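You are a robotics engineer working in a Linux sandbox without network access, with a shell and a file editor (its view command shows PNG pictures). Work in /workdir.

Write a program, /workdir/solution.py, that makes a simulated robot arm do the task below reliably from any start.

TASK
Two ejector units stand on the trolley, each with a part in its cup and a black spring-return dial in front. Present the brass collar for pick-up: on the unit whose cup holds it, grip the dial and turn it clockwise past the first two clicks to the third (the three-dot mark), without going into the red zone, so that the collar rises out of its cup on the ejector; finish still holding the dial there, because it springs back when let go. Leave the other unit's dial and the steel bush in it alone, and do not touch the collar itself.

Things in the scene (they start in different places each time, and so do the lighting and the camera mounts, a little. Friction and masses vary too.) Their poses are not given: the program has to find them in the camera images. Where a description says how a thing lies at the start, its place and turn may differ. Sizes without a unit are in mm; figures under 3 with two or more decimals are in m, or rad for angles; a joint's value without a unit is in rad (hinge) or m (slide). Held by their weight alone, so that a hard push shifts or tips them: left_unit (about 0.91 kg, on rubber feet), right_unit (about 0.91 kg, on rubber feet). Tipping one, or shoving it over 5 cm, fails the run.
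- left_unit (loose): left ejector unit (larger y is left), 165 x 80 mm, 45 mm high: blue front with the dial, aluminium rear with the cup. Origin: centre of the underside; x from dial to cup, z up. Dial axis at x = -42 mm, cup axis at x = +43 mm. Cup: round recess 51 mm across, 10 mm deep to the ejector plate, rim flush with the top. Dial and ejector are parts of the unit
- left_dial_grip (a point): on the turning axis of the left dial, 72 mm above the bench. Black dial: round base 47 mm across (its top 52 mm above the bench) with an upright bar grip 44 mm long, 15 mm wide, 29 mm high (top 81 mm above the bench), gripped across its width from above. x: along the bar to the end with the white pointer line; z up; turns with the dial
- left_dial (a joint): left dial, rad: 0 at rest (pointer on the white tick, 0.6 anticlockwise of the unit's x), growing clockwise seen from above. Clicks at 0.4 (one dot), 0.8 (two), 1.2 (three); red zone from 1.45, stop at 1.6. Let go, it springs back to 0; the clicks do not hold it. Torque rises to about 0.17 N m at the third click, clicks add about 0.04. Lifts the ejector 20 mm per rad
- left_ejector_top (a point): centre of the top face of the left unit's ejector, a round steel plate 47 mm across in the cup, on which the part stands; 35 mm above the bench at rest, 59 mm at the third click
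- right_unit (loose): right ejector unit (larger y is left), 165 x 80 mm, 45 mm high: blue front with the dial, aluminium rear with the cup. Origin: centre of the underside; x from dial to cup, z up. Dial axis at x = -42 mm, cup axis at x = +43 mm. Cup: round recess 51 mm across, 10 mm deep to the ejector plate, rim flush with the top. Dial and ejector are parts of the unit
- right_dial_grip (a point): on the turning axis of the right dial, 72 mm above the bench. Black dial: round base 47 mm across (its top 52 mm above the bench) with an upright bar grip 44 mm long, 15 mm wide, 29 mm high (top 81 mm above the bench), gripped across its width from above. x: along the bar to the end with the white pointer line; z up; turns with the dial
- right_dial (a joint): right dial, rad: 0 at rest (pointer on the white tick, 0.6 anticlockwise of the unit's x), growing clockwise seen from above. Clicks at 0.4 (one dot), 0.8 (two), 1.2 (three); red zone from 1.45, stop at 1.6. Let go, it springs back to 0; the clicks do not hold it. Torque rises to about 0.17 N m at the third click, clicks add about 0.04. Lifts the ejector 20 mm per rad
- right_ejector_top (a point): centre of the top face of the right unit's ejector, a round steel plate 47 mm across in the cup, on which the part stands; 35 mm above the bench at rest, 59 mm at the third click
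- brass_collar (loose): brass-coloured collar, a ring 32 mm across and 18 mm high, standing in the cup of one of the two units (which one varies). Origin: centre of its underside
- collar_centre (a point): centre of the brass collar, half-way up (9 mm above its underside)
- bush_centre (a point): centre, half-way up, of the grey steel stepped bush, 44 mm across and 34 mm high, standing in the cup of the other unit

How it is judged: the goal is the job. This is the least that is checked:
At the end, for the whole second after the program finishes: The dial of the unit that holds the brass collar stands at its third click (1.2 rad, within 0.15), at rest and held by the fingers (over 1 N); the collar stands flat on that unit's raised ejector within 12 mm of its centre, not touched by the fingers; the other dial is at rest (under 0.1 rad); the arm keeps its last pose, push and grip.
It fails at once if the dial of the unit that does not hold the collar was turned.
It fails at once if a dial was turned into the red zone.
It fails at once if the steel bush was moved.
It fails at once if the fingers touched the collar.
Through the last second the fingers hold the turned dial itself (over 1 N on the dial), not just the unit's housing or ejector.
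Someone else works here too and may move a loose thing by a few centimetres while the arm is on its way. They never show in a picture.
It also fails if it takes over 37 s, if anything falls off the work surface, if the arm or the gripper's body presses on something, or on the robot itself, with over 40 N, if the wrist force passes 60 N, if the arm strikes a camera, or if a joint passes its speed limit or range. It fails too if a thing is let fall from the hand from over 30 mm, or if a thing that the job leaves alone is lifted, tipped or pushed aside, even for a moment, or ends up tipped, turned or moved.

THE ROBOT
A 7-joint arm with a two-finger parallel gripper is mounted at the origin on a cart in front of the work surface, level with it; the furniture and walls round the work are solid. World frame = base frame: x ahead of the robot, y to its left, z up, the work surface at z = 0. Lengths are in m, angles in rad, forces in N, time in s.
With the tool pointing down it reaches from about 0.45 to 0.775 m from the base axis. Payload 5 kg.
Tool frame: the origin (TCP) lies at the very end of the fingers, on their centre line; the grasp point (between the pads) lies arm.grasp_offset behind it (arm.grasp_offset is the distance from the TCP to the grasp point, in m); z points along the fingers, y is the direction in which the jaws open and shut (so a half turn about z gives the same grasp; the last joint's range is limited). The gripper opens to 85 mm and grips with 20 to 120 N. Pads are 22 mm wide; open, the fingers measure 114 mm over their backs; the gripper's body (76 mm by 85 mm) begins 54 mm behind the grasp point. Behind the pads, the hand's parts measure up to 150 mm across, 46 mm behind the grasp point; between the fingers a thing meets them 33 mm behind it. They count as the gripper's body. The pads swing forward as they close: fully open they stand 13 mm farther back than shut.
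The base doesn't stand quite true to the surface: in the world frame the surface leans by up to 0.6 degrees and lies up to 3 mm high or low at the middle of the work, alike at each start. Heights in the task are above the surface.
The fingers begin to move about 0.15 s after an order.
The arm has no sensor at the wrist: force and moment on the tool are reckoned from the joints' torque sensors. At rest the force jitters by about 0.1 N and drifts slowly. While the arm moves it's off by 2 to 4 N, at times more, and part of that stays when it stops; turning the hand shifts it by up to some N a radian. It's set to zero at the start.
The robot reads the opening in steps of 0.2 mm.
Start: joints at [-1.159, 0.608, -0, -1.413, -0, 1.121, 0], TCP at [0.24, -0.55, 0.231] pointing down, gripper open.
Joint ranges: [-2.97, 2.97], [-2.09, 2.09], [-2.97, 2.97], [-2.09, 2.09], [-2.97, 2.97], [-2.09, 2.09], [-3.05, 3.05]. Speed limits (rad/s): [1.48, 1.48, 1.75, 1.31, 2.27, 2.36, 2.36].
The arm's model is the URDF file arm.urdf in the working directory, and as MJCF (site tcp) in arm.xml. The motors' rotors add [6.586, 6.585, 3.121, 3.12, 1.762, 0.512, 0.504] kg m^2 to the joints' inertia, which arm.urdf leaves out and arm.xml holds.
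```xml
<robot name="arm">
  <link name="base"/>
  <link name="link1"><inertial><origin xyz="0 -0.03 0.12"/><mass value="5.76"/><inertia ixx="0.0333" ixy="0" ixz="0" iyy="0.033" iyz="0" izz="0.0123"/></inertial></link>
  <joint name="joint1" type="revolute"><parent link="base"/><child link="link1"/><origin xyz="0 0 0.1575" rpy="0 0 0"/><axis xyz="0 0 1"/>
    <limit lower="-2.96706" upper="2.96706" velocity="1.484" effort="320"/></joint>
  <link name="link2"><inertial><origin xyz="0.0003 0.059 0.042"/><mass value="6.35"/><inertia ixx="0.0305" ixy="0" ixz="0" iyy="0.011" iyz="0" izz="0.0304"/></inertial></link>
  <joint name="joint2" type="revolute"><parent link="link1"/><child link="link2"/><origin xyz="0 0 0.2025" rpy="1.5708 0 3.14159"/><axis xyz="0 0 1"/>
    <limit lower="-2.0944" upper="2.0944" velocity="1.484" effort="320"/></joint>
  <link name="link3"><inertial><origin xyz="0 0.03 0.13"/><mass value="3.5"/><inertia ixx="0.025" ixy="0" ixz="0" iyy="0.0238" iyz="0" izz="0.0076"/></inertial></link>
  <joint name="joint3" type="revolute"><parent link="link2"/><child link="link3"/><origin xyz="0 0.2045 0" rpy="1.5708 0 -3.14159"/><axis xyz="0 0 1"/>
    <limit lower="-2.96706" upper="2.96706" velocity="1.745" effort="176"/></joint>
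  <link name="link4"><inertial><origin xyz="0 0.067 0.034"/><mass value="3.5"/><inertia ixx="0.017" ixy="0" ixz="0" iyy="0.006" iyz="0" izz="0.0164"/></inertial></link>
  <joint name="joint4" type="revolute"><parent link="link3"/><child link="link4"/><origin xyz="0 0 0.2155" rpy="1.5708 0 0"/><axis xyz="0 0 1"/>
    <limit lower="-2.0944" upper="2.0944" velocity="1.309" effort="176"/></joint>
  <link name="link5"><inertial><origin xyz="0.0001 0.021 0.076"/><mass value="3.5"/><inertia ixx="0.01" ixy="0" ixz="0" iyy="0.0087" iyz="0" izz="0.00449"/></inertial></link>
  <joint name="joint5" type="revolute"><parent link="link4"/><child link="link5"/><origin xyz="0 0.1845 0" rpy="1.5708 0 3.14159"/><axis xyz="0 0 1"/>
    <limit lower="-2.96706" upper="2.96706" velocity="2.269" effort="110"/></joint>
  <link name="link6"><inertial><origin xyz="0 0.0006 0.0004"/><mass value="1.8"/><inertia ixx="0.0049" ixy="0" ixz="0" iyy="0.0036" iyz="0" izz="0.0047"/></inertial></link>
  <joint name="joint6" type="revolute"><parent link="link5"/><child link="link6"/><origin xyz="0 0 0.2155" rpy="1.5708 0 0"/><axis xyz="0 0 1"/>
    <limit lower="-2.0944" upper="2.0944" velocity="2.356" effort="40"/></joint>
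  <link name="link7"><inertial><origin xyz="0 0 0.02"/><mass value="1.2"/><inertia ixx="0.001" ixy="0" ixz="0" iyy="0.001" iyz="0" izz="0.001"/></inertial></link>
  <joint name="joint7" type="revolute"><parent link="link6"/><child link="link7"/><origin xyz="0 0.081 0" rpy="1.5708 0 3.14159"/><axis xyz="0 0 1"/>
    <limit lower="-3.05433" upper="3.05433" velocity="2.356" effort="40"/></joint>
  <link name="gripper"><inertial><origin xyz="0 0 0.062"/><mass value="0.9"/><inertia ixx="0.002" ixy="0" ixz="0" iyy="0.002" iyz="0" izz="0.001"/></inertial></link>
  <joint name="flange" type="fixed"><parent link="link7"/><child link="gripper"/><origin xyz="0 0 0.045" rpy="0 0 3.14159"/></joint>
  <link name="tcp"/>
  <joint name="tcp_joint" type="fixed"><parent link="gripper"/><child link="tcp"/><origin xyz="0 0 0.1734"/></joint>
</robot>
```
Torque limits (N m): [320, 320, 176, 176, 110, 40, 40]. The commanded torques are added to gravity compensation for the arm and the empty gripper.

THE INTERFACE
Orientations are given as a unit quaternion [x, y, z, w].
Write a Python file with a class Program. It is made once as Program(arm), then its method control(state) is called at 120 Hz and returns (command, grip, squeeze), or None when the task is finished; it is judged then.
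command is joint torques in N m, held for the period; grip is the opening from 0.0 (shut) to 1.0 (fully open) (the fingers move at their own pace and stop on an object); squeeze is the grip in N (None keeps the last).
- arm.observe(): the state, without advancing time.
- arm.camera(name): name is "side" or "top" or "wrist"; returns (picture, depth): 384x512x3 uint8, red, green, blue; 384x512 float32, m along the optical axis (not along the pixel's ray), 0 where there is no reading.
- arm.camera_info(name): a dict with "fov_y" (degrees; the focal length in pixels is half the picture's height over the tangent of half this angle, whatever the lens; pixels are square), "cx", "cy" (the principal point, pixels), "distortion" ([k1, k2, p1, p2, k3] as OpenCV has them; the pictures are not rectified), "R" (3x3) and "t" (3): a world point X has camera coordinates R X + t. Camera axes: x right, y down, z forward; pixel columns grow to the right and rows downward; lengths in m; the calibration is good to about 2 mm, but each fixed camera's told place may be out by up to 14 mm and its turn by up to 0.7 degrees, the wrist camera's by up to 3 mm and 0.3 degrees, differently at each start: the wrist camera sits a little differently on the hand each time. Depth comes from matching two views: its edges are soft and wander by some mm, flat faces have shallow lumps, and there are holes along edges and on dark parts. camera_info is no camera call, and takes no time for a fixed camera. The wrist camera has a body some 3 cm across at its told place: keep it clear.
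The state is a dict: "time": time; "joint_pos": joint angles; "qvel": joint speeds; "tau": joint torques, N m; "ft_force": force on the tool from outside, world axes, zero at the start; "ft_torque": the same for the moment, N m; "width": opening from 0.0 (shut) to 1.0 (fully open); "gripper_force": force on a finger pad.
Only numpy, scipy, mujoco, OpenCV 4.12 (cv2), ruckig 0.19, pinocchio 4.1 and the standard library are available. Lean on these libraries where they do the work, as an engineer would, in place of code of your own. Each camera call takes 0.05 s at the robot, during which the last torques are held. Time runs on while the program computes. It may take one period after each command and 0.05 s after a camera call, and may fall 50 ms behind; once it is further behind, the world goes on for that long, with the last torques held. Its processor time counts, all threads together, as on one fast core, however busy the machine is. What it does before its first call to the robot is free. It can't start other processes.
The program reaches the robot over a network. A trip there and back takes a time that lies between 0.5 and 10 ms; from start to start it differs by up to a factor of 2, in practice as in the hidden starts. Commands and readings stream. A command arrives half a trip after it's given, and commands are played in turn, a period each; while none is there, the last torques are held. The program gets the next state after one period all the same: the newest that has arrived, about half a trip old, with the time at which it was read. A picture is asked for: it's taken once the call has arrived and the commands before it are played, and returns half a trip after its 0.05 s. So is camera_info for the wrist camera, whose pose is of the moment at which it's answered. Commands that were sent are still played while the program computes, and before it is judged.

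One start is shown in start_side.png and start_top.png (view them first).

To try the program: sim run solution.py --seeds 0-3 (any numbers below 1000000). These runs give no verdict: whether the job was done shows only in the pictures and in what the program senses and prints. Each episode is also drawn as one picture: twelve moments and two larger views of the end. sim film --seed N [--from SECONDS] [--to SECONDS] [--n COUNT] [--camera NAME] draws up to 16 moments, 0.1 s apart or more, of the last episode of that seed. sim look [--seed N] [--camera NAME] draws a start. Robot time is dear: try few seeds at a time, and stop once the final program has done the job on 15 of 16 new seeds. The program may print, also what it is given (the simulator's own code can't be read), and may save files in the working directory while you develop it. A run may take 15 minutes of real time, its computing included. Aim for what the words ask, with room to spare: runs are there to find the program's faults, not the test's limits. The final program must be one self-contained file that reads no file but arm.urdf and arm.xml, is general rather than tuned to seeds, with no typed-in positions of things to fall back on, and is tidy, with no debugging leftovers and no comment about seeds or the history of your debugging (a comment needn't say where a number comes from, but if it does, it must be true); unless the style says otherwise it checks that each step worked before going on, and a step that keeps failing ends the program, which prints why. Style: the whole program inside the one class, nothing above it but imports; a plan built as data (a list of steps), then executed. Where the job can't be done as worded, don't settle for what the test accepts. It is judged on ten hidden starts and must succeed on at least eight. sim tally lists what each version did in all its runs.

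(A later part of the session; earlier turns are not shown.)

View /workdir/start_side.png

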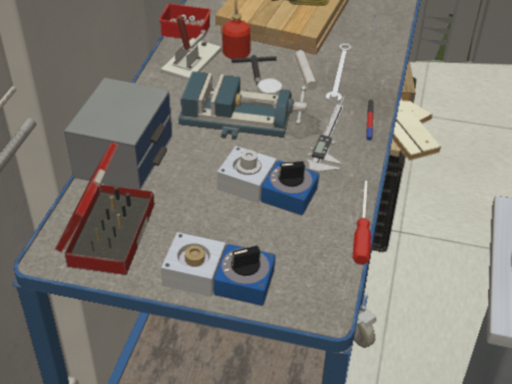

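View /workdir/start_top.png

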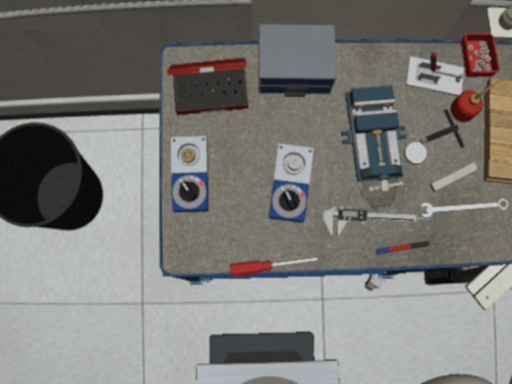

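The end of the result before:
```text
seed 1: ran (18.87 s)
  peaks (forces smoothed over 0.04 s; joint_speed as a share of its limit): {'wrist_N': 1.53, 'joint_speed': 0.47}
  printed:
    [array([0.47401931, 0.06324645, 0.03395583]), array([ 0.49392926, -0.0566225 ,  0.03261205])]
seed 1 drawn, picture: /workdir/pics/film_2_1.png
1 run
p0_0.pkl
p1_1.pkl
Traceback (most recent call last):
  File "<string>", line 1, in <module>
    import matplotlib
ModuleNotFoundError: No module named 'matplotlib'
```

```bash
cd /workdir; cat > v1.py <<'E'
import pickle,numpy as np,cv2
np.set_printoptions(precision=3,suppress=True,linewidth=200)
pics,log=pickle.load(open('dev/p1_1.pkl','rb'));L=np.array(log)
for r in L[::24]: print(f'{r[0]:.2f}',r[1:8]*1e3,r[15:21],r[21:]*1e3)
rows=[]
for n,(im,z),i,st,pose in [pics[k] for k in (1,2,3,4,5,8)]:
    f=192/np.tan(np.radians(i['fov_y'])/2)
    K=np.array([[f,0,i['cx']],[0,f,i['cy']],[0,0,1]])
    uv=np.stack(np.meshgrid(np.arange(512.),np.arange(384.)),-1).reshape(-1,1,2)
    r=cv2.undistortPoints(uv,K,i['distortion']).reshape(384,512,2)
    P=(np.dstack([r*z[...,None],z])-i['t'])@i['R']
    h=cv2.applyColorMap(np.clip((P[...,2]+.01)/.1*255,0,255).astype('u1'),cv2.COLORMAP_JET);h[z==0]=0
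    rows.append(np.vstack([im[...,::-1],h]))
cv2.imwrite('m.png',np.vstack([np.hstack(rows[:3]),np.hstack(rows[3:])]))
E
python v1.py
```

View /workdir/m.png

```text
0.00 [0. 0. 0. 0. 0. 0. 0.] [ 0.     0.     0.     0.004 -0.009  0.003] [0. 0. 0.]
0.25 [ 0.017 -0.516  0.001 -0.889 -0.018 -1.165  0.087] [-0.746 -0.26  -0.151  0.001  0.026 -0.035] [-0.003 -0.008  0.01 ]
0.45 [ 0.351  0.06  -0.093  0.099 -0.002  0.277  0.045] [-0.941  0.156  1.068 -0.105  0.055  0.025] [-0.125 -0.104  0.   ]
0.65 [ 0.173 -0.02  -0.076 -0.025 -0.021  0.033  0.04 ] [-0.652  0.509  0.1   -0.028  0.04   0.056] [-0.039 -0.042 -0.003]
0.85 [ 0.16  -0.01  -0.124 -0.083 -0.    -0.07   0.021] [-0.306 -0.94   0.252 -0.084  0.019  0.03 ] [-0.01  -0.028  0.024]
1.05 [-0.112  0.066 -0.091  0.04  -0.032 -0.017  0.058] [ 1.21   0.058 -0.388  0.045 -0.025  0.072] [0.082 0.093 0.024]
1.25 [-0.035 -0.023 -0.034  0.039  0.008 -0.038 -0.023] [ 1.973  0.828  1.329 -0.077 -0.131  0.14 ] [-0.002  0.05  -0.026]
1.45 [-0.022 -0.016 -0.051 -0.021 -0.014  0.021  0.012] [ 2.73   2.618 -0.094  0.068 -0.079  0.259] [ 0.036  0.029 -0.002]
1.65 [ 0.01  -0.046 -0.016  0.01  -0.018  0.055  0.004] [ 2.684  2.035 -0.849  0.091 -0.049  0.24 ] [ 0.007  0.005 -0.028]
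1.85 [ 0.024 -0.05  -0.019 -0.084  0.02   0.022 -0.013] [ 3.457  3.522  0.146  0.104 -0.09   0.353] [ 0.039 -0.019  0.002]
2.05 [-0.022 -0.006 -0.025 -0.    -0.029 -0.073  0.005] [ 4.681  3.    -1.135  0.134 -0.052  0.383] [-0.018  0.034 -0.003]
2.25 [-0.337  0.083  0.058  0.102  0.028  0.036 -0.021] [ 4.325  8.161 -0.338  0.248 -0.092  0.653] [-0.029  0.13   0.009]
2.45 [-0.224  0.042  0.081  0.106  0.021  0.052 -0.073] [ 3.069  6.098 -1.164  0.227  0.013  0.482] [-0.04   0.06  -0.013]
2.65 [-0.16   0.001  0.096  0.038  0.003  0.082 -0.008] [ 2.552  5.849  0.521  0.179 -0.091  0.455] [ 0.     0.028 -0.012]
2.85 [ 0.133  0.027  0.11  -0.019  0.009  0.048  0.018] [ 2.24   6.167 -0.874  0.17   0.016  0.538] [ 0.045 -0.116  0.019]
3.05 [ 0.036 -0.024  0.051  0.043 -0.039  0.09   0.041] [ 1.891  6.107 -0.608  0.161 -0.012  0.541] [ 0.004 -0.033 -0.025]
3.25 [ 0.065  0.033  0.016  0.028  0.002  0.065 -0.036] [ 2.039  6.428 -0.777  0.177  0.006  0.553] [ 0.015 -0.038  0.007]
3.51 [-0.03   0.175  0.049 -0.128  0.011 -0.424 -0.001] [ 3.164  7.76   0.805  0.205 -0.073  0.703] [-0.026 -0.017  0.124]
3.71 [-0.014  0.001  0.031  0.017 -0.011 -0.113 -0.011] [ 3.39   7.376  0.985  0.18  -0.129  0.664] [-0.042 -0.012 -0.005]
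3.91 [ 0.037 -0.262 -0.009  0.116  0.023  0.281 -0.03 ] [ 2.583  6.292  0.541  0.126 -0.177  0.568] [-0.037 -0.023 -0.158]
4.11 [ 0.041 -0.153 -0.016 -0.007 -0.011  0.252  0.023] [ 4.029  7.367 -1.523  0.211 -0.055  0.679] [ 0.046 -0.003 -0.071]
4.31 [-0.052  0.083  0.023 -0.036 -0.016 -0.016  0.008] [ 2.521  6.263  0.351  0.152 -0.104  0.561] [0.033 0.021 0.049]
4.51 [-0.009 -0.006 -0.019 -0.036 -0.038  0.01  -0.017] [ 1.99   5.713 -0.21   0.143 -0.043  0.519] [0.02  0.025 0.007]
4.77 [-0.045  0.003 -0.118 -0.094 -0.018  0.013  0.109] [ 1.696  6.828  0.22   0.167 -0.051  0.567] [0.048 0.095 0.027]
4.97 [ 0.027  0.021  0.051  0.049  0.043  0.023 -0.733] [ 2.877  4.717  0.28   0.112 -0.109  0.455] [-0.011 -0.05  -0.004]
5.17 [-0.043 -0.042  0.007 -0.026 -0.011  0.003 -0.609] [ 2.14   8.224  1.934  0.185 -0.214  0.709] [ 0.004  0.02  -0.013]
5.37 [-0.039 -0.014  0.02   0.023 -0.017  0.045 -0.021] [ 1.55   8.478  1.994  0.218 -0.204  0.695] [-0.005  0.011 -0.013]
5.57 [-0.04  -0.002 -0.053 -0.005  0.016 -0.044  0.57 ] [ 1.837  8.476  0.963  0.231 -0.112  0.661] [-0.016  0.042  0.001]
5.77 [ 0.01  -0.034  0.02   0.026  0.015  0.007  0.534] [ 1.296  7.618  1.579  0.239 -0.153  0.582] [-0.018 -0.021 -0.023]
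5.97 [ 0.038 -0.038 -0.05  -0.039  0.035  0.027  0.17 ] [-0.675  9.595  0.821  0.273 -0.051  0.77 ] [ 0.022  0.005 -0.008]
6.17 [-0.006  0.021 -0.007 -0.012 -0.008  0.018  0.098] [-0.934  9.255  0.758  0.256 -0.038  0.763] [0.016 0.01  0.013]
6.37 [-0.031  0.003 -0.01   0.042 -0.026 -0.073  0.064] [-1.506  9.527  0.501  0.257 -0.014  0.793] [-0.049  0.019 -0.01 ]
6.62 [-0.022  0.232  0.024 -0.092 -0.003 -0.301 -0.002] [ 0.833  9.416  1.802  0.27  -0.085  0.736] [0.018 0.001 0.136]
6.82 [-0.022 -0.132  0.007 -0.015 -0.033  0.025 -0.08 ] [ 0.898 10.627  0.011  0.282 -0.05   0.838] [-0.017  0.011 -0.059]
7.02 [ 0.032 -0.217  0.009  0.082  0.009  0.228 -0.05 ] [ 2.441  7.915  0.823  0.236 -0.183  0.572] [-0.034 -0.027 -0.125]
7.22 [-0.004  0.107  0.019 -0.002 -0.028 -0.061 -0.035] [ 1.426  7.399  0.865  0.213 -0.112  0.56 ] [ 0.01  -0.002  0.052]
7.42 [ 0.017 -0.011 -0.036 -0.015  0.014 -0.009  0.042] [ 0.774  7.279  1.105  0.212 -0.112  0.557] [ 0.002  0.009 -0.002]
7.67 [ 0.039 -0.056  0.017  0.022 -0.045 -0.052  0.282] [ 1.446  7.728  1.128  0.224 -0.131  0.593] [-0.04  -0.024 -0.032]
7.88 [ 0.04  -0.072  0.005 -0.076  0.004  0.07   0.628] [ 2.137  8.519 -0.158  0.216 -0.058  0.628] [ 0.052 -0.016 -0.015]
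8.07 [-0.027 -0.034  0.017  0.027  0.02   0.029  0.598] [ 1.756 10.774  0.171  0.285 -0.067  0.863] [-0.016 -0.002 -0.023]
8.28 [ 0.024  0.015 -0.002 -0.018  0.026  0.007 -0.018] [ 1.929  5.664 -0.387  0.148 -0.018  0.466] [ 0.018 -0.013  0.011]
8.47 [0.004 0.051 0.016 0.038 0.018 0.031 0.062] [ 3.044  6.86  -0.265  0.185 -0.06   0.617] [ 0.001 -0.014  0.015]
8.68 [-0.011  0.027  0.016 -0.009  0.035  0.045  0.004] [ 2.363  4.317 -1.164  0.148  0.018  0.409] [ 0.027 -0.007  0.015]
8.88 [-0.014  0.017  0.021 -0.036  0.019  0.008 -0.202] [ 2.284  4.283 -1.328  0.173  0.038  0.416] [ 0.029 -0.005  0.018]
9.07 [-0.035 -0.011  0.025 -0.012 -0.02  -0.03  -0.646] [ 2.651  2.219 -1.971  0.188  0.056  0.279] [-0.006  0.007 -0.002]
9.28 [ 0.038  0.024  0.012 -0.016 -0.027 -0.048 -0.572] [ 1.135  4.626 -3.075  0.321  0.143  0.315] [ 0.003 -0.019  0.016]
9.47 [-0.019 -0.008 -0.021 -0.01  -0.021 -0.03  -0.074] [ 2.099  3.171 -1.238  0.17   0.015  0.292] [-0.008  0.024 -0.001]
9.68 [ 0.047 -0.043  0.002 -0.008 -0.007  0.006 -0.108] [ 2.359  3.471 -1.016  0.159  0.     0.322] [-0.    -0.022 -0.018]
9.88 [-0.025  0.006 -0.016  0.016  0.027 -0.011 -0.009] [ 1.484  3.45  -0.882  0.143  0.004  0.268] [-0.014  0.013 -0.002]
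10.12 [-0.034 -0.094 -0.06  -0.033  0.018  0.152 -0.533] [ 2.194  2.872 -0.472  0.076 -0.053  0.293] [ 0.037  0.049 -0.036]
10.32 [-0.074 -0.025  0.035  0.005  0.026  0.147 -0.553] [ 1.716  2.454  0.372  0.022 -0.094  0.234] [ 0.033  0.016 -0.014]
10.53 [ 0.053  0.073 -0.077  0.03   0.009  0.034 -0.192] [ 1.756  4.742 -1.631  0.199  0.046  0.411] [0.006 0.014 0.026]
10.72 [ 0.007  0.076 -0.014 -0.043  0.001 -0.135  0.385] [ 4.316  4.548 -1.065  0.162 -0.025  0.506] [-0.003  0.003  0.049]
10.93 [-0.03   0.031  0.02  -0.025  0.007 -0.212  0.511] [ 1.879  4.839 -2.86   0.211  0.214  0.431] [-0.045 -0.004  0.023]
11.12 [ 0.007 -0.019 -0.011  0.016  0.028 -0.084  0.421] [ 3.042  5.905 -2.572  0.218  0.143  0.541] [-0.036 -0.009 -0.014]
11.32 [-0.009 -0.046 -0.062 -0.03  -0.    -0.013  0.03 ] [ 2.618  5.29  -1.382  0.173  0.037  0.474] [ 0.001  0.036 -0.012]
11.53 [ 0.005  0.003 -0.016 -0.042 -0.017 -0.067  0.037] [ 3.187  4.88  -1.149  0.149  0.005  0.475] [0.002 0.01  0.015]
11.78 [-0.135  0.04   0.038  0.012  0.024  0.079 -0.18 ] [ 2.401  5.247 -1.702  0.192  0.068  0.444] [0.018 0.042 0.015]
11.98 [-0.342 -0.022  0.013  0.074 -0.033  0.03  -0.308] [ 1.227  8.006 -0.163  0.243 -0.01   0.582] [-0.053  0.16  -0.034]
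12.18 [-0.009 -0.077  0.063 -0.005 -0.002  0.032 -0.152] [ 1.68   7.343  0.093  0.198 -0.051  0.556] [ 0.001 -0.027 -0.035]
12.38 [ 0.264  0.021  0.056 -0.108 -0.002 -0.058  0.193] [ 3.875  6.608 -1.037  0.17  -0.038  0.662] [ 0.039 -0.159  0.045]
12.58 [ 0.302 -0.081 -0.003 -0.108  0.08  -0.063  0.37 ] [ 2.94   7.617  0.197  0.159 -0.095  0.759] [ 0.01  -0.169 -0.006]
12.78 [-0.033  0.023 -0.134  0.017 -0.024 -0.049  0.02 ] [ 0.651  6.994 -0.093  0.168 -0.005  0.607] [-0.01   0.093  0.006]
12.98 [ 0.001 -0.006 -0.08  -0.012 -0.021  0.03  -0.037] [ 1.609  7.146 -0.31   0.192 -0.027  0.607] [0.02  0.044 0.001]
13.18 [ 0.042 -0.004  0.012  0.021 -0.005 -0.009  0.065] [ 1.28   6.864 -0.114  0.169 -0.032  0.586] [-0.018 -0.024 -0.009]
13.44 [ 0.027  0.187  0.006 -0.114  0.02  -0.324 -0.004] [ 2.618  8.317  1.261  0.21  -0.102  0.735] [-0.008 -0.02   0.129]
13.64 [ 0.03   0.157 -0.06  -0.018  0.021 -0.325  0.002] [ 2.741  5.996  1.568  0.129 -0.129  0.54 ] [-0.058  0.018  0.083]
13.84 [ 0.008 -0.198 -0.016  0.07   0.007  0.146  0.028] [ 1.107  6.391  0.146  0.134 -0.081  0.557] [-0.037  0.007 -0.119]
14.04 [ 0.006 -0.223 -0.054  0.016 -0.018  0.275  0.015] [ 2.71   6.225  0.356  0.131 -0.177  0.567] [ 0.025  0.027 -0.116]
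14.24 [ 0.022  0.147  0.009 -0.025  0.051  0.015 -0.035] [ 3.329  6.866  1.303  0.141 -0.182  0.628] [ 0.05  -0.033  0.08 ]
14.44 [-0.009  0.047  0.064  0.002 -0.032  0.047  0.012] [ 2.27   6.69   0.808  0.154 -0.117  0.576] [ 0.021 -0.027  0.023]
14.64 [ 0.05  -0.007  0.078 -0.002  0.007 -0.015  0.014] [ 2.394  7.064  0.88   0.157 -0.13   0.62 ] [-0.013 -0.068 -0.003]
14.89 [-0.01   0.011  0.045 -0.002 -0.049 -0.041 -0.543] [ 1.52   7.476  0.425  0.178 -0.076  0.638] [-0.009 -0.008  0.006]
15.09 [ 0.029 -0.007 -0.024 -0.016  0.035  0.027 -0.572] [ 2.46   5.058  2.116  0.101 -0.22   0.456] [ 0.015 -0.01   0.001]
15.29 [-0.014  0.01  -0.024  0.009  0.048 -0.047 -0.171] [ 1.097  8.151  1.042  0.194 -0.115  0.686] [-0.016  0.012  0.003]
15.49 [-0.031  0.006 -0.055  0.003 -0.037  0.045  0.379] [ 1.692  7.838  0.445  0.21  -0.076  0.641] [0.019 0.051 0.002]
15.69 [-0.045  0.006 -0.005 -0.033  0.064  0.054  0.515] [ 1.041  9.092  0.615  0.249 -0.088  0.713] [0.038 0.008 0.012]
15.89 [ 0.009 -0.027 -0.047  0.037 -0.021 -0.018  0.386] [-0.904  8.656 -0.289  0.213  0.047  0.714] [-0.03   0.029 -0.024]
16.09 [-0.013 -0.     0.001 -0.    -0.011 -0.018 -0.007] [-1.059  8.496  0.672  0.228 -0.024  0.707] [-0.004  0.009 -0.   ]
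16.29 [-0.038 -0.023  0.013  0.022  0.01   0.045  0.058] [-1.194  8.665  0.645  0.245 -0.023  0.714] [-0.004  0.01  -0.018]
16.55 [-0.018  0.167  0.018 -0.083  0.018 -0.095  0.02 ] [-0.706  8.84   1.428  0.255 -0.054  0.71 ] [ 0.058 -0.011  0.106]
16.75 [ 0.029 -0.02   0.01   0.084 -0.046 -0.086  0.003] [ 0.82   9.265  0.929  0.249 -0.07   0.699] [-0.081 -0.001 -0.033]
16.95 [-0.027 -0.296  0.067  0.061  0.007  0.242  0.085] [-0.36   9.15  -0.147  0.267 -0.041  0.712] [-0.042 -0.02  -0.163]
17.15 [ 0.007  0.076 -0.031  0.031  0.038 -0.081 -0.023] [ 0.675  8.91   2.118  0.277 -0.188  0.693] [-0.023  0.009  0.03 ]
17.35 [ 0.011 -0.02  -0.017  0.006 -0.051  0.069 -0.044] [ 0.819  9.076  1.658  0.268 -0.156  0.696] [ 0.013  0.013 -0.012]
```

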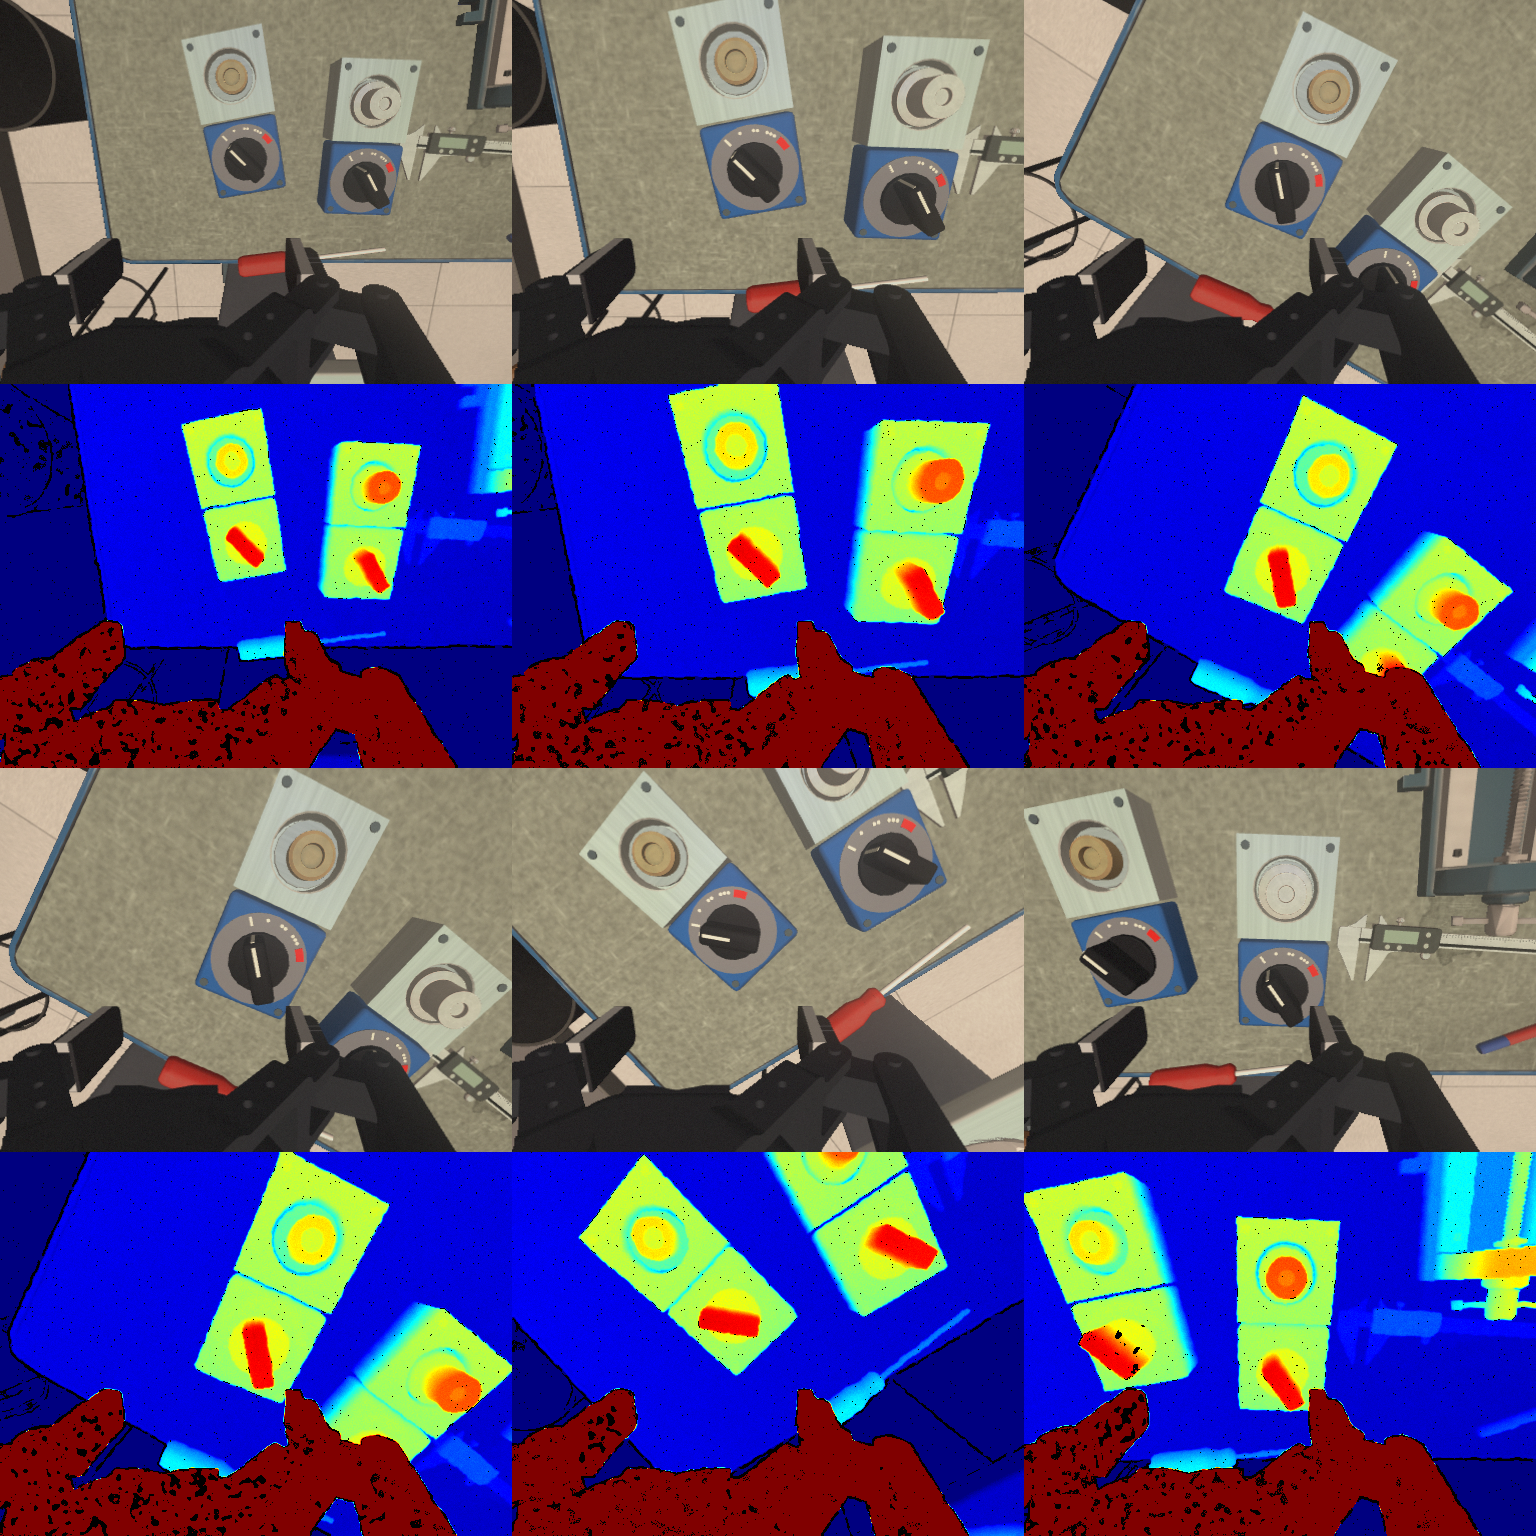

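```bash
cd /workdir; cat > solution.py <<'E'
import os
from types import SimpleNamespace

import cv2
import mujoco
import numpy as np
import ruckig
from scipy.optimize import least_squares
from scipy.spatial.transform import Rotation


class Program:
    """Turns the dial of the unit with the brass collar to its third click and holds it there.

    The job is the list PLAN. Each step is a generator that yields once per control period and
    raises StepFailed if its check fails; the arm then backs off and starts the plan afresh.
    A hand pose is [x, y, z, yaw] of the TCP, pointing down. A unit pose is [x, y, yaw], with
    x, y on the dial's axis. Heights are above the bench. Units are m, rad, N and s.
    """

    class StepFailed(Exception):
        """A step did not have the effect it should have."""

    # The units and parts.
    UNIT_TOP = 0.045
    UNIT_HALF_WIDTH = 0.040
    SCALE_RADIUS = 0.036        # the grey disc with the marks, round the dial
    DIAL_TO_CUP = 0.085
    CUP_RADIUS = 0.0255
    BAR_WIDTH = 0.015
    REST_YAW = 0.6              # the bar at rest, anticlockwise of the unit's x
    THIRD_CLICK = 1.2
    COLLAR_TOP = 0.053          # with the dial at rest
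    LIFT_PER_RAD = 0.020

    # The hand.
    STROKE = 0.085
    OPENING = 0.062
    SQUEEZE = 50.0
    TRAVEL_HEIGHT = 0.20
    LOOK_HEIGHT = 0.125
    GRIP_HEIGHT = 0.059         # fingertips 7 mm above the dial's round base

    # Motion: speed limits for [radius, azimuth, height, yaw], and the joint servo.
    FAST = (0.25, 0.7, 0.15, 1.2)
    SLOW = (0.05, 0.1, 0.05, 0.5)
    ACCELERATION = (0.6, 1.2, 0.4, 2.0)
    JERK = (3.0, 6.0, 2.0, 10.0)
    DT = 1 / 120
    BANDWIDTH = 22.0
    FORCE_LIMIT = 18.0

    ATTEMPTS = 4
    LAST_START = 25.0           # a later attempt could not finish in the time allowed

    PLAN = [
        ("find the two units", "survey", {}),
        ("go to the unit with the collar", "choose_unit", {}),
        ("calibrate the wrist camera", "calibrate", {}),
        ("line up over the dial", "line_up", {"tolerance": 0.001}),
        ("lower the fingers round the bar", "lower", {"tolerance": 0.003}),
        ("grip the bar", "grip_bar", {"tolerance": 0.004}),
        ("turn to the third click", "turn_dial", {"angle": THIRD_CLICK, "tolerance": 0.03}),
        ("check that the collar is presented", "check_collar", {"angle": THIRD_CLICK}),
        ("hold the dial", "hold_dial", {"seconds": 0.5}),
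    ]

    def __init__(self, arm):
        cv2.setNumThreads(1)
        self.arm = arm
        self.model = mujoco.MjModel.from_xml_path(os.path.abspath("arm.xml"))
        self.model.opt.gravity[:] = 0       # the robot compensates gravity itself
        self.data = mujoco.MjData(self.model)

        self.state = arm.observe()
        self.q = np.array(self.state["joint_pos"])
        self.qvel, self.qacc = np.zeros(7), np.zeros(7)
        self.integral, self.mean_torque = np.zeros(7), np.zeros(7)
        self.force = np.zeros(3)
        position, rotation = self.forward(self.q)
        self.pose = np.append(position, np.arctan2(rotation[1, 0], rotation[0, 0]))
        self.opening = self.OPENING
        self.coasting = False

        self.candidates = []                # rough unit poses, likeliest to hold the collar first
        self.unit = None                    # pose of the unit being worked on
        self.bench_z = 0.0                  # world z of the bench under that unit
        self.camera_error = np.zeros(2)     # of the wrist camera's positions, in the hand's frame
        self.grip_yaw = None                # hand yaw at which the bar was gripped
        self.steps = self.execute(self.PLAN)

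    # ------------------------------------------------------------------ execution

    def control(self, state):
        self.state = state
        self.force += 0.2 * (state["ft_force"] - self.force)
        try:
            next(self.steps)
        except StopIteration:
            return None
        return self.servo(), self.opening / self.STROKE, self.SQUEEZE

    def execute(self, plan):
        for attempt in range(1, self.ATTEMPTS + 1):
            try:
                for title, step, arguments in plan:
                    yield from getattr(self, step)(**arguments)
                return
            except self.StepFailed as reason:
                print(f"Attempt {attempt}, {self.state['time']:.1f} s: could not {title}: {reason}")
            yield from self.back_off()
            if self.state["time"] > self.LAST_START:
                break
        print("Giving up: the job is not done.")

    def require(self, condition, reason):
        if not condition:
            raise self.StepFailed(reason)

    def back_off(self):
        """Ease the dial back to rest if it is held, let go and rise clear."""
        if self.grip_yaw is not None:
            yield from self.move([*self.pose[:3], self.grip_yaw], self.SLOW, guarded=False)
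            self.grip_yaw = None
            self.opening = self.OPENING
            yield from self.wait(0.7)
        x, y, z, yaw = self.pose
        yield from self.move([x, y, max(z, self.TRAVEL_HEIGHT), yaw], self.FAST, guarded=False)

    # ------------------------------------------------------------------ steps

    def survey(self):
        """Find the units from above. Once found, the arm hides them, so they are remembered."""
        if len(self.candidates) == 2:
            return
        view = yield from self.look("top", centre=(0.55, 0.0), size=(0.6, 1.2), pixel=0.002)
        self.candidates = sorted(self.find_units(view),
                                 key=lambda unit: -self.inspect_cup(view, unit).brass)
        self.require(len(self.candidates) == 2, f"{len(self.candidates)} units seen")

    def choose_unit(self):
        """Visit the units until a close look shows a part of the collar's colour and height."""
        for index, rough in enumerate(self.candidates):
            yield from self.move([*rough[:2], self.TRAVEL_HEIGHT, rough[2]], self.FAST)
            view = yield from self.look_down()
            for unit in self.find_units(view):
                if self.holds_collar(view, unit):
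                    self.unit = self.candidates[index] = unit
                    self.bench_z = view.bench_z(unit[:2])
                    return
        raise self.StepFailed("no brass collar seen in either cup")

    def calibrate(self):
        """Measure the dial at two hand yaws: the camera's error turns with the hand, the dial
        does not. An error too large for the camera means that the unit moved in between."""
        for _ in range(3):
            self.camera_error = np.zeros(2)
            yaws, places = self.unit[2] + np.array([-self.REST_YAW, self.REST_YAW]), []
            for yaw in yaws:
                yield from self.move(self.over_dial(self.LOOK_HEIGHT, yaw), self.FAST)
                yield from self.relocate()
                places.append(self.unit[:2])
            error = np.linalg.solve(self.turn(yaws[1]) - self.turn(yaws[0]), places[1] - places[0])
            if np.linalg.norm(error) < 0.007:
                self.camera_error = error
                self.unit[:2] -= self.turn(yaws[1]) @ error
                return
        raise self.StepFailed("the two views of the dial disagree")

    def line_up(self, tolerance):
        for _ in range(4):
            aim = self.unit
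            yield from self.move(self.over_dial(self.LOOK_HEIGHT), self.FAST)
            yield from self.relocate()
            if self.same_place(aim, self.unit, tolerance):
                return
        raise self.StepFailed("the unit does not stay put")

    def lower(self, tolerance):
        yield from self.move(self.over_dial(self.GRIP_HEIGHT), self.SLOW)
        view = yield from self.look_down()
        self.require(self.same_place(self.fit_unit(view, self.unit), self.unit, tolerance),
                     "the unit has moved")

    def grip_bar(self, tolerance):
        self.grip_yaw = self.pose[3]
        for self.opening in np.linspace(self.OPENING, 0.0, round(0.9 / self.DT)):
            yield
        yield from self.wait(0.5)
        self.require_grip(tolerance)

    def turn_dial(self, angle, tolerance):
        """Turn, then measure the hand against the housing, which may have crept, and trim."""
        for _ in range(3):
            yaw = self.unit[2] + self.REST_YAW - angle
            yield from self.move([*self.pose[:3], yaw], self.SLOW)
            self.require_grip()
            view = yield from self.look_down()
            self.unit = self.fit_unit(view, self.unit)
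            reached = self.unit[2] + self.REST_YAW - self.pose[3]
            if abs(reached - angle) < tolerance:
                return
            self.require(abs(reached - angle) < 0.2, "the housing turned with the dial")
        raise self.StepFailed(f"the dial stays at {reached:.2f} rad")

    def check_collar(self, angle):
        view = yield from self.look_down()
        cup = self.inspect_cup(view, self.unit)
        rise = cup.top - self.COLLAR_TOP
        self.require(abs(rise - angle * self.LIFT_PER_RAD) < 0.003,
                     f"the collar rose {1000 * rise:.1f} mm")
        print(f"Dial at {self.unit[2] + self.REST_YAW - self.pose[3]:.2f} rad, "
              f"collar raised {1000 * rise:.1f} mm.")

    def hold_dial(self, seconds):
        yield from self.wait(seconds)
        self.require_grip()

    def require_grip(self, tolerance=0.004):
        width, force = self.state["width"] * self.STROKE, self.state["gripper_force"]
        self.require(abs(width - self.BAR_WIDTH) < tolerance and force > 5,
                     f"the bar is not held (opening {1000 * width:.1f} mm, {force:.0f} N)")

    def relocate(self):
        """Find the collar's unit afresh with the wrist camera, wherever in the view it now is."""
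        view = yield from self.look_down()
        units = [unit for unit in self.find_units(view) if self.holds_collar(view, unit)]
        self.require(len(units) == 1, "the unit with the collar is not in view")
        self.unit = self.fit_unit(view, units[0])
        self.bench_z = view.bench_z(self.unit[:2])

    def over_dial(self, height, yaw=None):
        """Hand pose on the dial's axis, by default with the jaws across the resting bar."""
        yaw = self.unit[2] + self.REST_YAW if yaw is None else yaw
        return [*self.unit[:2], self.bench_z + height, yaw]

    @staticmethod
    def same_place(a, b, tolerance):
        return np.linalg.norm(a[:2] - b[:2]) < tolerance and abs(a[2] - b[2]) < 0.04

    @staticmethod
    def turn(yaw):
        return np.array([[np.cos(yaw), -np.sin(yaw)], [np.sin(yaw), np.cos(yaw)]])

    # ------------------------------------------------------------------ vision

    def look_down(self):
        return self.look("wrist", centre=self.pose[:2], size=(0.40, 0.32), pixel=0.0008)

    def look(self, camera, centre, size, pixel):
        """Take a picture. The last torques are held meanwhile, so send steady ones first."""
        self.coasting = True
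        yield
        info = self.arm.camera_info(camera)
        picture, depth = self.arm.camera(camera)
        self.coasting = False
        view = self.rectify(picture, depth, info, centre, size, pixel)
        if camera == "wrist":
            view.origin -= self.turn(self.pose[3]) @ self.camera_error
        return view

    def rectify(self, picture, depth, info, centre, size, pixel):
        """Resample a picture as a map of the plane of the units' tops (columns: x, rows: y)."""
        focal = picture.shape[0] / 2 / np.tan(np.radians(info["fov_y"]) / 2)
        lens = np.array([[focal, 0, info["cx"]], [0, focal, info["cy"]], [0, 0, 1]])
        distortion, rotation, shift = (np.asarray(info[key]) for key in ("distortion", "R", "t"))
        eye = -rotation.T @ shift

        rows, columns = 6 * np.argwhere(depth[::6, ::6] > 0).T
        rays = cv2.undistortPoints(np.c_[columns, rows][:, None].astype(float), lens, distortion)
        rays = np.c_[rays[:, 0], np.ones(len(rows))]
        points = eye + (rays * depth[rows, columns, None]) @ rotation
        plane, on_bench = self.fit_bench(points)
        white = np.median(picture[rows[on_bench], columns[on_bench]], axis=0)

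        def bench_z(xy):
            return plane[:2] @ xy + plane[2]

        origin = np.asarray(centre) - np.asarray(size) / 2
        width, height = np.round(np.asarray(size) / pixel).astype(int)
        to_camera = rotation @ np.array([
            [pixel, 0, origin[0] - eye[0]],
            [0, pixel, origin[1] - eye[1]],
            [pixel * plane[0], pixel * plane[1], bench_z(origin) + self.UNIT_TOP - eye[2]]])
        maps = cv2.initUndistortRectifyMap(lens, distortion, np.linalg.inv(to_camera), np.eye(3),
                                           (width, height), cv2.CV_32FC1)
        colour = cv2.remap(picture, *maps, cv2.INTER_LINEAR) * (100 / white).astype(np.float32)
        red, _, blue = cv2.split(colour)
        # Along each ray: the measured depth as a share of the depth at which it meets the plane.
        share = cv2.remap(depth, *maps, cv2.INTER_NEAREST) / (
            to_camera[2, 0] * np.arange(width) + to_camera[2, 1] * np.arange(height)[:, None]
            + to_camera[2, 2])
        share[share <= 0] = np.nan
        eye_height = eye[2] - bench_z(eye[:2])
        return SimpleNamespace(
            origin=origin, pixel=pixel, eye=eye[:2] - origin, share=share, bench_z=bench_z,
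            height=eye_height + (self.UNIT_TOP - eye_height) * share,
            blueness=(blue - red) / (blue + red + 20))

    def fit_bench(self, points):
        """The bench as z = a x + b y + c, and which of the points lie on it."""
        basis, plane = np.c_[points[:, :2], np.ones(len(points))], np.zeros(3)
        for band in (0.030, 0.012, 0.006, 0.004):
            near = np.abs(points[:, 2] - basis @ plane) < band
            self.require(near.sum() > 100, "the bench is not in view")
            plane = np.linalg.lstsq(basis[near], points[near, 2], rcond=None)[0]
        return plane, near

    def find_units(self, view):
        """Rough poses of all raised blue squares that have an aluminium block on one side."""
        blue = (view.blueness > 0.2) & (np.abs(view.height - self.UNIT_TOP) < 0.022)
        reach = 2 * round(0.004 / view.pixel) + 1
        blue = cv2.morphologyEx(blue.astype(np.uint8), cv2.MORPH_CLOSE, np.ones((reach, reach)))
        metal = (view.blueness < 0.2) & (np.abs(view.height - self.UNIT_TOP) < 0.012)
        rear = np.mgrid[0.050:0.121:0.005, -0.035:0.036:0.005].reshape(2, -1).T
        rear = rear[np.linalg.norm(rear - [self.DIAL_TO_CUP, 0], axis=1) > self.CUP_RADIUS]
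        units = []
        for outline in cv2.findContours(blue, cv2.RETR_EXTERNAL, cv2.CHAIN_APPROX_SIMPLE)[0]:
            middle, sides, degrees = cv2.minAreaRect(outline)
            if np.abs(np.array(sides) * view.pixel - 2 * self.UNIT_HALF_WIDTH).max() > 0.018:
                continue
            yaws = (np.radians(degrees + 90 * np.arange(4)) + np.pi) % (2 * np.pi) - np.pi
            covers = []
            for yaw in yaws:
                cells = np.round(middle + rear @ self.turn(yaw).T / view.pixel).astype(int)
                columns, rows = np.clip(cells, 0, np.array(metal.shape[::-1]) - 1).T
                covers.append(metal[rows, columns].mean())
            if max(covers) > 0.4:
                place = view.origin + np.array(middle) * view.pixel
                units.append(np.append(place, yaws[np.argmax(covers)]))
        return units

    def fit_unit(self, view, guess):
        """Exact unit pose: fit a square and the scale's circle to the edges of the blue top."""
        blue = (cv2.GaussianBlur(view.blueness, (3, 3), 0) > 0.2).astype(np.uint8)
        edge = (blue > cv2.erode(blue, None)) & (np.abs(view.height - self.UNIT_TOP) < 0.012)
        points = view.origin + np.argwhere(edge)[:, ::-1] * view.pixel
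        points = points[np.linalg.norm(points - guess[:2], axis=1) < 0.065][::2]
        self.require(len(points) > 100, "the unit's blue top is not in view")

        def misfit(fit):
            x, y, yaw, radius, half_length, half_width = fit
            local = (points - [x, y]) @ self.turn(yaw)
            circle = np.linalg.norm(local, axis=1) - radius
            square = (np.abs(local) - [half_length, half_width]).max(axis=1)
            return np.where(np.abs(circle) < np.abs(square), circle, square)

        sizes = [self.SCALE_RADIUS, self.UNIT_HALF_WIDTH, self.UNIT_HALF_WIDTH]
        rough = least_squares(lambda pose: misfit([*pose, *sizes]), guess, loss="soft_l1",
                              f_scale=0.001, x_scale=[1, 1, 25], max_nfev=10)
        fine = least_squares(misfit, [*rough.x, *sizes], loss="cauchy", f_scale=0.0006,
                             x_scale=[1, 1, 25, 1, 1, 1], max_nfev=10)
        self.require(np.mean(np.abs(fine.fun) < 0.0012) > 0.55
                     and np.abs(fine.x[3:] - sizes).max() < 0.003,
                     "the blue top does not have the unit's outline")
        return fine.x[:3]

    def inspect_cup(self, view, unit):
        """Height of the part in a unit's cup, and how much yellower it is than the rim."""
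        cup = unit[:2] + self.turn(unit[2])[:, 0] * self.DIAL_TO_CUP - view.origin
        first = np.maximum(np.round((cup - 0.06) / view.pixel).astype(int), 0)
        window = tuple(slice(start, start + round(0.12 / view.pixel)) for start in first[::-1])
        share, height, blueness = view.share[window], view.height[window], view.blueness[window]
        cells = (np.indices(share.shape)[::-1].transpose(1, 2, 0) + first) * view.pixel
        radius = np.linalg.norm(view.eye + (cells - view.eye) * share[..., None] - cup, axis=2)
        inside = radius < self.CUP_RADIUS
        rim = (np.abs(radius - 0.033) < 0.004) & (np.abs(height - self.UNIT_TOP) < 0.010)
        if min(inside.sum(), rim.sum()) < 30:
            return SimpleNamespace(top=np.nan, brass=0.0)
        return SimpleNamespace(
            top=self.UNIT_TOP + np.percentile(height[inside], 90) - np.median(height[rim]),
            brass=np.median(blueness[rim]) - np.percentile(blueness[inside], 15))

    def holds_collar(self, view, unit):
        cup = self.inspect_cup(view, unit)
        return cup.brass > 0.08 and abs(cup.top - self.COLLAR_TOP) < 0.007

    # ------------------------------------------------------------------ motion

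    def wait(self, seconds):
        self.qvel, self.qacc = np.zeros(7), np.zeros(7)
        for _ in range(round(seconds / self.DT)):
            yield

    def move(self, goal, speed, guarded=True):
        """Move the hand smoothly, in cylindrical coordinates about the base, and settle."""
        def cylindrical(pose):
            return [np.hypot(pose[0], pose[1]), np.arctan2(pose[1], pose[0]), pose[2], pose[3]]

        request, path = ruckig.InputParameter(4), ruckig.Trajectory(4)
        request.current_position = cylindrical(self.pose)
        request.target_position = cylindrical(goal)
        request.max_velocity = speed
        request.max_acceleration = self.ACCELERATION
        request.max_jerk = self.JERK
        request.synchronization = ruckig.Synchronization.Phase
        ruckig.Ruckig(4).calculate(request, path)

        yield from self.wait(0.1)
        tare = self.force.copy()
        for time in np.arange(self.DT, path.duration + 2 * self.DT, self.DT):
            radius, azimuth, z, yaw = path.at_time(min(time, path.duration))[0]
            self.pose = np.array([radius * np.cos(azimuth), radius * np.sin(azimuth), z, yaw])
            q = self.inverse(self.pose)
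            qvel = (q - self.q) / self.DT
            self.q, self.qvel, self.qacc = q, qvel, (qvel - self.qvel) / self.DT
            yield
            push = np.linalg.norm(self.force - tare)
            if guarded and push > self.FORCE_LIMIT:
                yield from self.wait(0.1)
                raise self.StepFailed(f"the hand met a force of {push:.0f} N")
        yield from self.wait(0.25)
        miss = np.linalg.norm(self.forward(self.state["joint_pos"])[0] - goal[:3])
        self.require(not guarded or miss < 0.002, f"the hand stopped {1000 * miss:.0f} mm short")

    def forward(self, q):
        self.data.qpos[:] = q
        mujoco.mj_kinematics(self.model, self.data)
        mujoco.mj_comPos(self.model, self.data)
        return self.data.site_xpos[0].copy(), self.data.site_xmat[0].reshape(3, 3).copy()

    def inverse(self, pose):
        """Joint angles for a hand pose near the present one; the redundant joint 3 stays put."""
        wanted = Rotation.from_euler("xz", [np.pi, pose[3]]).as_matrix()
        q, jacobian, free = self.q.copy(), np.zeros((6, 7)), [0, 1, 3, 4, 5, 6]
        for _ in range(2):
            position, rotation = self.forward(q)
            mujoco.mj_jacSite(self.model, self.data, jacobian[:3], jacobian[3:], 0)
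            error = np.append(pose[:3] - position, cv2.Rodrigues(wanted @ rotation.T)[0])
            q[free] += np.linalg.solve(jacobian[:, free], error)
        return q

    def servo(self):
        """Computed-torque PID about the reference motion."""
        if self.coasting:
            return self.mean_torque.copy()
        error, rate = self.q - self.state["joint_pos"], self.BANDWIDTH
        self.integral += 4 * rate ** 2 * error * self.DT
        self.data.qpos[:] = self.state["joint_pos"]
        self.data.qvel[:] = self.qvel
        self.data.qacc[:] = (self.qacc + rate ** 2 * error + self.integral
                             + 1.6 * rate * (self.qvel - self.state["qvel"]))
        mujoco.mj_inverse(self.model, self.data)
        torque = self.data.qfrc_inverse.copy()
        self.mean_torque += 0.1 * (torque - self.mean_torque)
        return torque
E
cat > off.py <<'E'
import pickle,numpy as np,cv2,time,sys,solution
np.set_printoptions(precision=4,suppress=True,linewidth=200)
cv2.setNumThreads(1)
P=solution.Program; s=P.__new__(P)
ls=solution.least_squares; last={}
def spy(*a,**k): last['r']=r=ls(*a,**k); return r
solution.least_squares=spy
ims=[]
for f in sys.argv[1:]:
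  print(f)
  for n,(im,z),i,st,pose in pickle.load(open(f,'rb'))[0]:
    t=time.time()
    v=s.rectify(im,z,i,*(((.55,0),(.6,1.2),.002) if n=='top' else (pose[:2],(.4,.32),.0008)))
    U=s.find_units(v); print(n,pose,'ms %.0f'%((time.time()-t)*1e3))
    for u in U:
        c=s.inspect_cup(v,u); o='   %s bz %.4f top %.4f brass %.3f'%(u,v.bench_z(u[:2]),c.top,c.brass)
        if n=='wrist':
            t=time.time()
            try: s.fit_unit(v,u)
            except P.StepFailed as e: o+=' FAIL'
            r=last['r']; o+=' fit %s inl %.2f n %d ms %.0f'%(r.x,np.mean(abs(r.fun)<.0012),len(r.fun),(time.time()-t)*1e3)
        print(o)
    if n=='wrist': ims.append(np.clip(v.blueness*300+100,0,255).astype('u1'))
ims=(ims+[ims[0]*0]*9)[:9]
cv2.imwrite('m.png',np.vstack([np.hstack(ims[k:k+3]) for k in(0,3,6)]))
E
python off.py dev/p1_1.pkl
```

View /workdir/m.png

```text
dev/p1_1.pkl
top [ 0.2401 -0.5496  0.2308 -1.159 ] ms 22
   [ 0.4671 -0.0682 -0.05  ] bz -0.0100 top 0.0692 brass 0.058
wrist [0.474  0.0632 0.2    0.    ] ms 16
   [0.5023 0.0482 0.1831] bz -0.0002 top 0.0537 brass 0.174 fit [0.5018 0.0482 0.1822 0.0376 0.0397 0.0382] inl 0.90 n 354 ms 21
wrist [0.474  0.0632 0.13   0.    ] ms 12
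   [0.5025 0.0481 0.1831] bz -0.0004 top 0.0538 brass 0.174 fit [0.502  0.0481 0.1839 0.0375 0.0395 0.0382] inl 0.91 n 381 ms 10
   [ 0.4785 -0.0672 -0.0384] bz -0.0012 top 0.0690 brass 0.054 FAIL fit [ 0.4755 -0.0835 -0.1133  0.0373  0.0402  0.0441] inl 0.80 n 179 ms 9
wrist [0.474  0.0632 0.13   0.6   ] ms 11
   [0.5024 0.0482 0.1799] bz -0.0003 top 0.0538 brass 0.171 fit [0.5008 0.0478 0.1781 0.0374 0.0386 0.0381] inl 0.84 n 354 ms 11
wrist [0.474  0.0632 0.105  0.6   ] ms 11
   [0.5025 0.0483 0.1747] bz -0.0004 top 0.0537 brass 0.171 fit [0.5013 0.0481 0.1668 0.0371 0.039  0.038 ] inl 0.81 n 344 ms 11
wrist [ 0.474   0.0632  0.13   -0.6   ] ms 11
   [0.5031 0.0475 0.1822] bz -0.0003 top 0.0540 brass 0.196 fit [0.5027 0.048  0.1811 0.0375 0.0397 0.0387] inl 0.89 n 364 ms 10
wrist [0.474  0.0632 0.2    0.    ] ms 9
   [0.5022 0.0482 0.1816] bz -0.0002 top 0.0538 brass 0.174 fit [0.5015 0.0482 0.1753 0.0375 0.0392 0.0382] inl 0.87 n 327 ms 10
wrist [ 0.4939 -0.0566  0.2    -0.    ] ms 10
   [0.5029 0.0435 0.1853] bz 0.0000 top 0.0541 brass 0.199 FAIL fit [0.5014 0.0476 0.1982 0.0374 0.0394 0.0369] inl 0.88 n 288 ms 10
   [ 0.4776 -0.0846 -0.0322] bz -0.0008 top 0.0699 brass 0.050 fit [ 0.4754 -0.0844 -0.0345  0.0374  0.0426  0.0382] inl 0.86 n 342 ms 11
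wrist [ 0.4939 -0.0566  0.13   -0.    ] ms 12
   [0.5033 0.0422 0.1799] bz -0.0001 top 0.0544 brass 0.210 FAIL fit [0.5017 0.0475 0.2046 0.0374 0.0397 0.0364] inl 0.88 n 285 ms 9
   [ 0.4778 -0.0845 -0.037 ] bz -0.0010 top 0.0700 brass 0.049 fit [ 0.4776 -0.0845 -0.0348  0.036   0.0403  0.0381] inl 0.76 n 307 ms 8
wrist [ 0.4939 -0.0566  0.13    0.6   ] ms 10
   [0.5029 0.0433 0.1882] bz -0.0002 top 0.0546 brass 0.193 FAIL fit [0.5008 0.0468 0.1964 0.0374 0.0386 0.0369] inl 0.82 n 305 ms 12
   [ 0.4772 -0.0842 -0.0345] bz -0.0009 top 0.0700 brass 0.052 fit [ 0.4776 -0.084  -0.042   0.0359  0.0396  0.0385] inl 0.61 n 307 ms 10
wrist [ 0.4939 -0.0566  0.105   0.6   ] ms 11
   [0.5031 0.0434 0.1822] bz -0.0003 top 0.0544 brass 0.196 FAIL fit [0.5007 0.0468 0.1758 0.0374 0.0384 0.0343] inl 0.78 n 281 ms 12
   [ 0.4774 -0.084  -0.0322] bz -0.0009 top 0.0699 brass 0.052 fit [ 0.4774 -0.0837 -0.0394  0.0353  0.0398  0.0383] inl 0.65 n 277 ms 13
```

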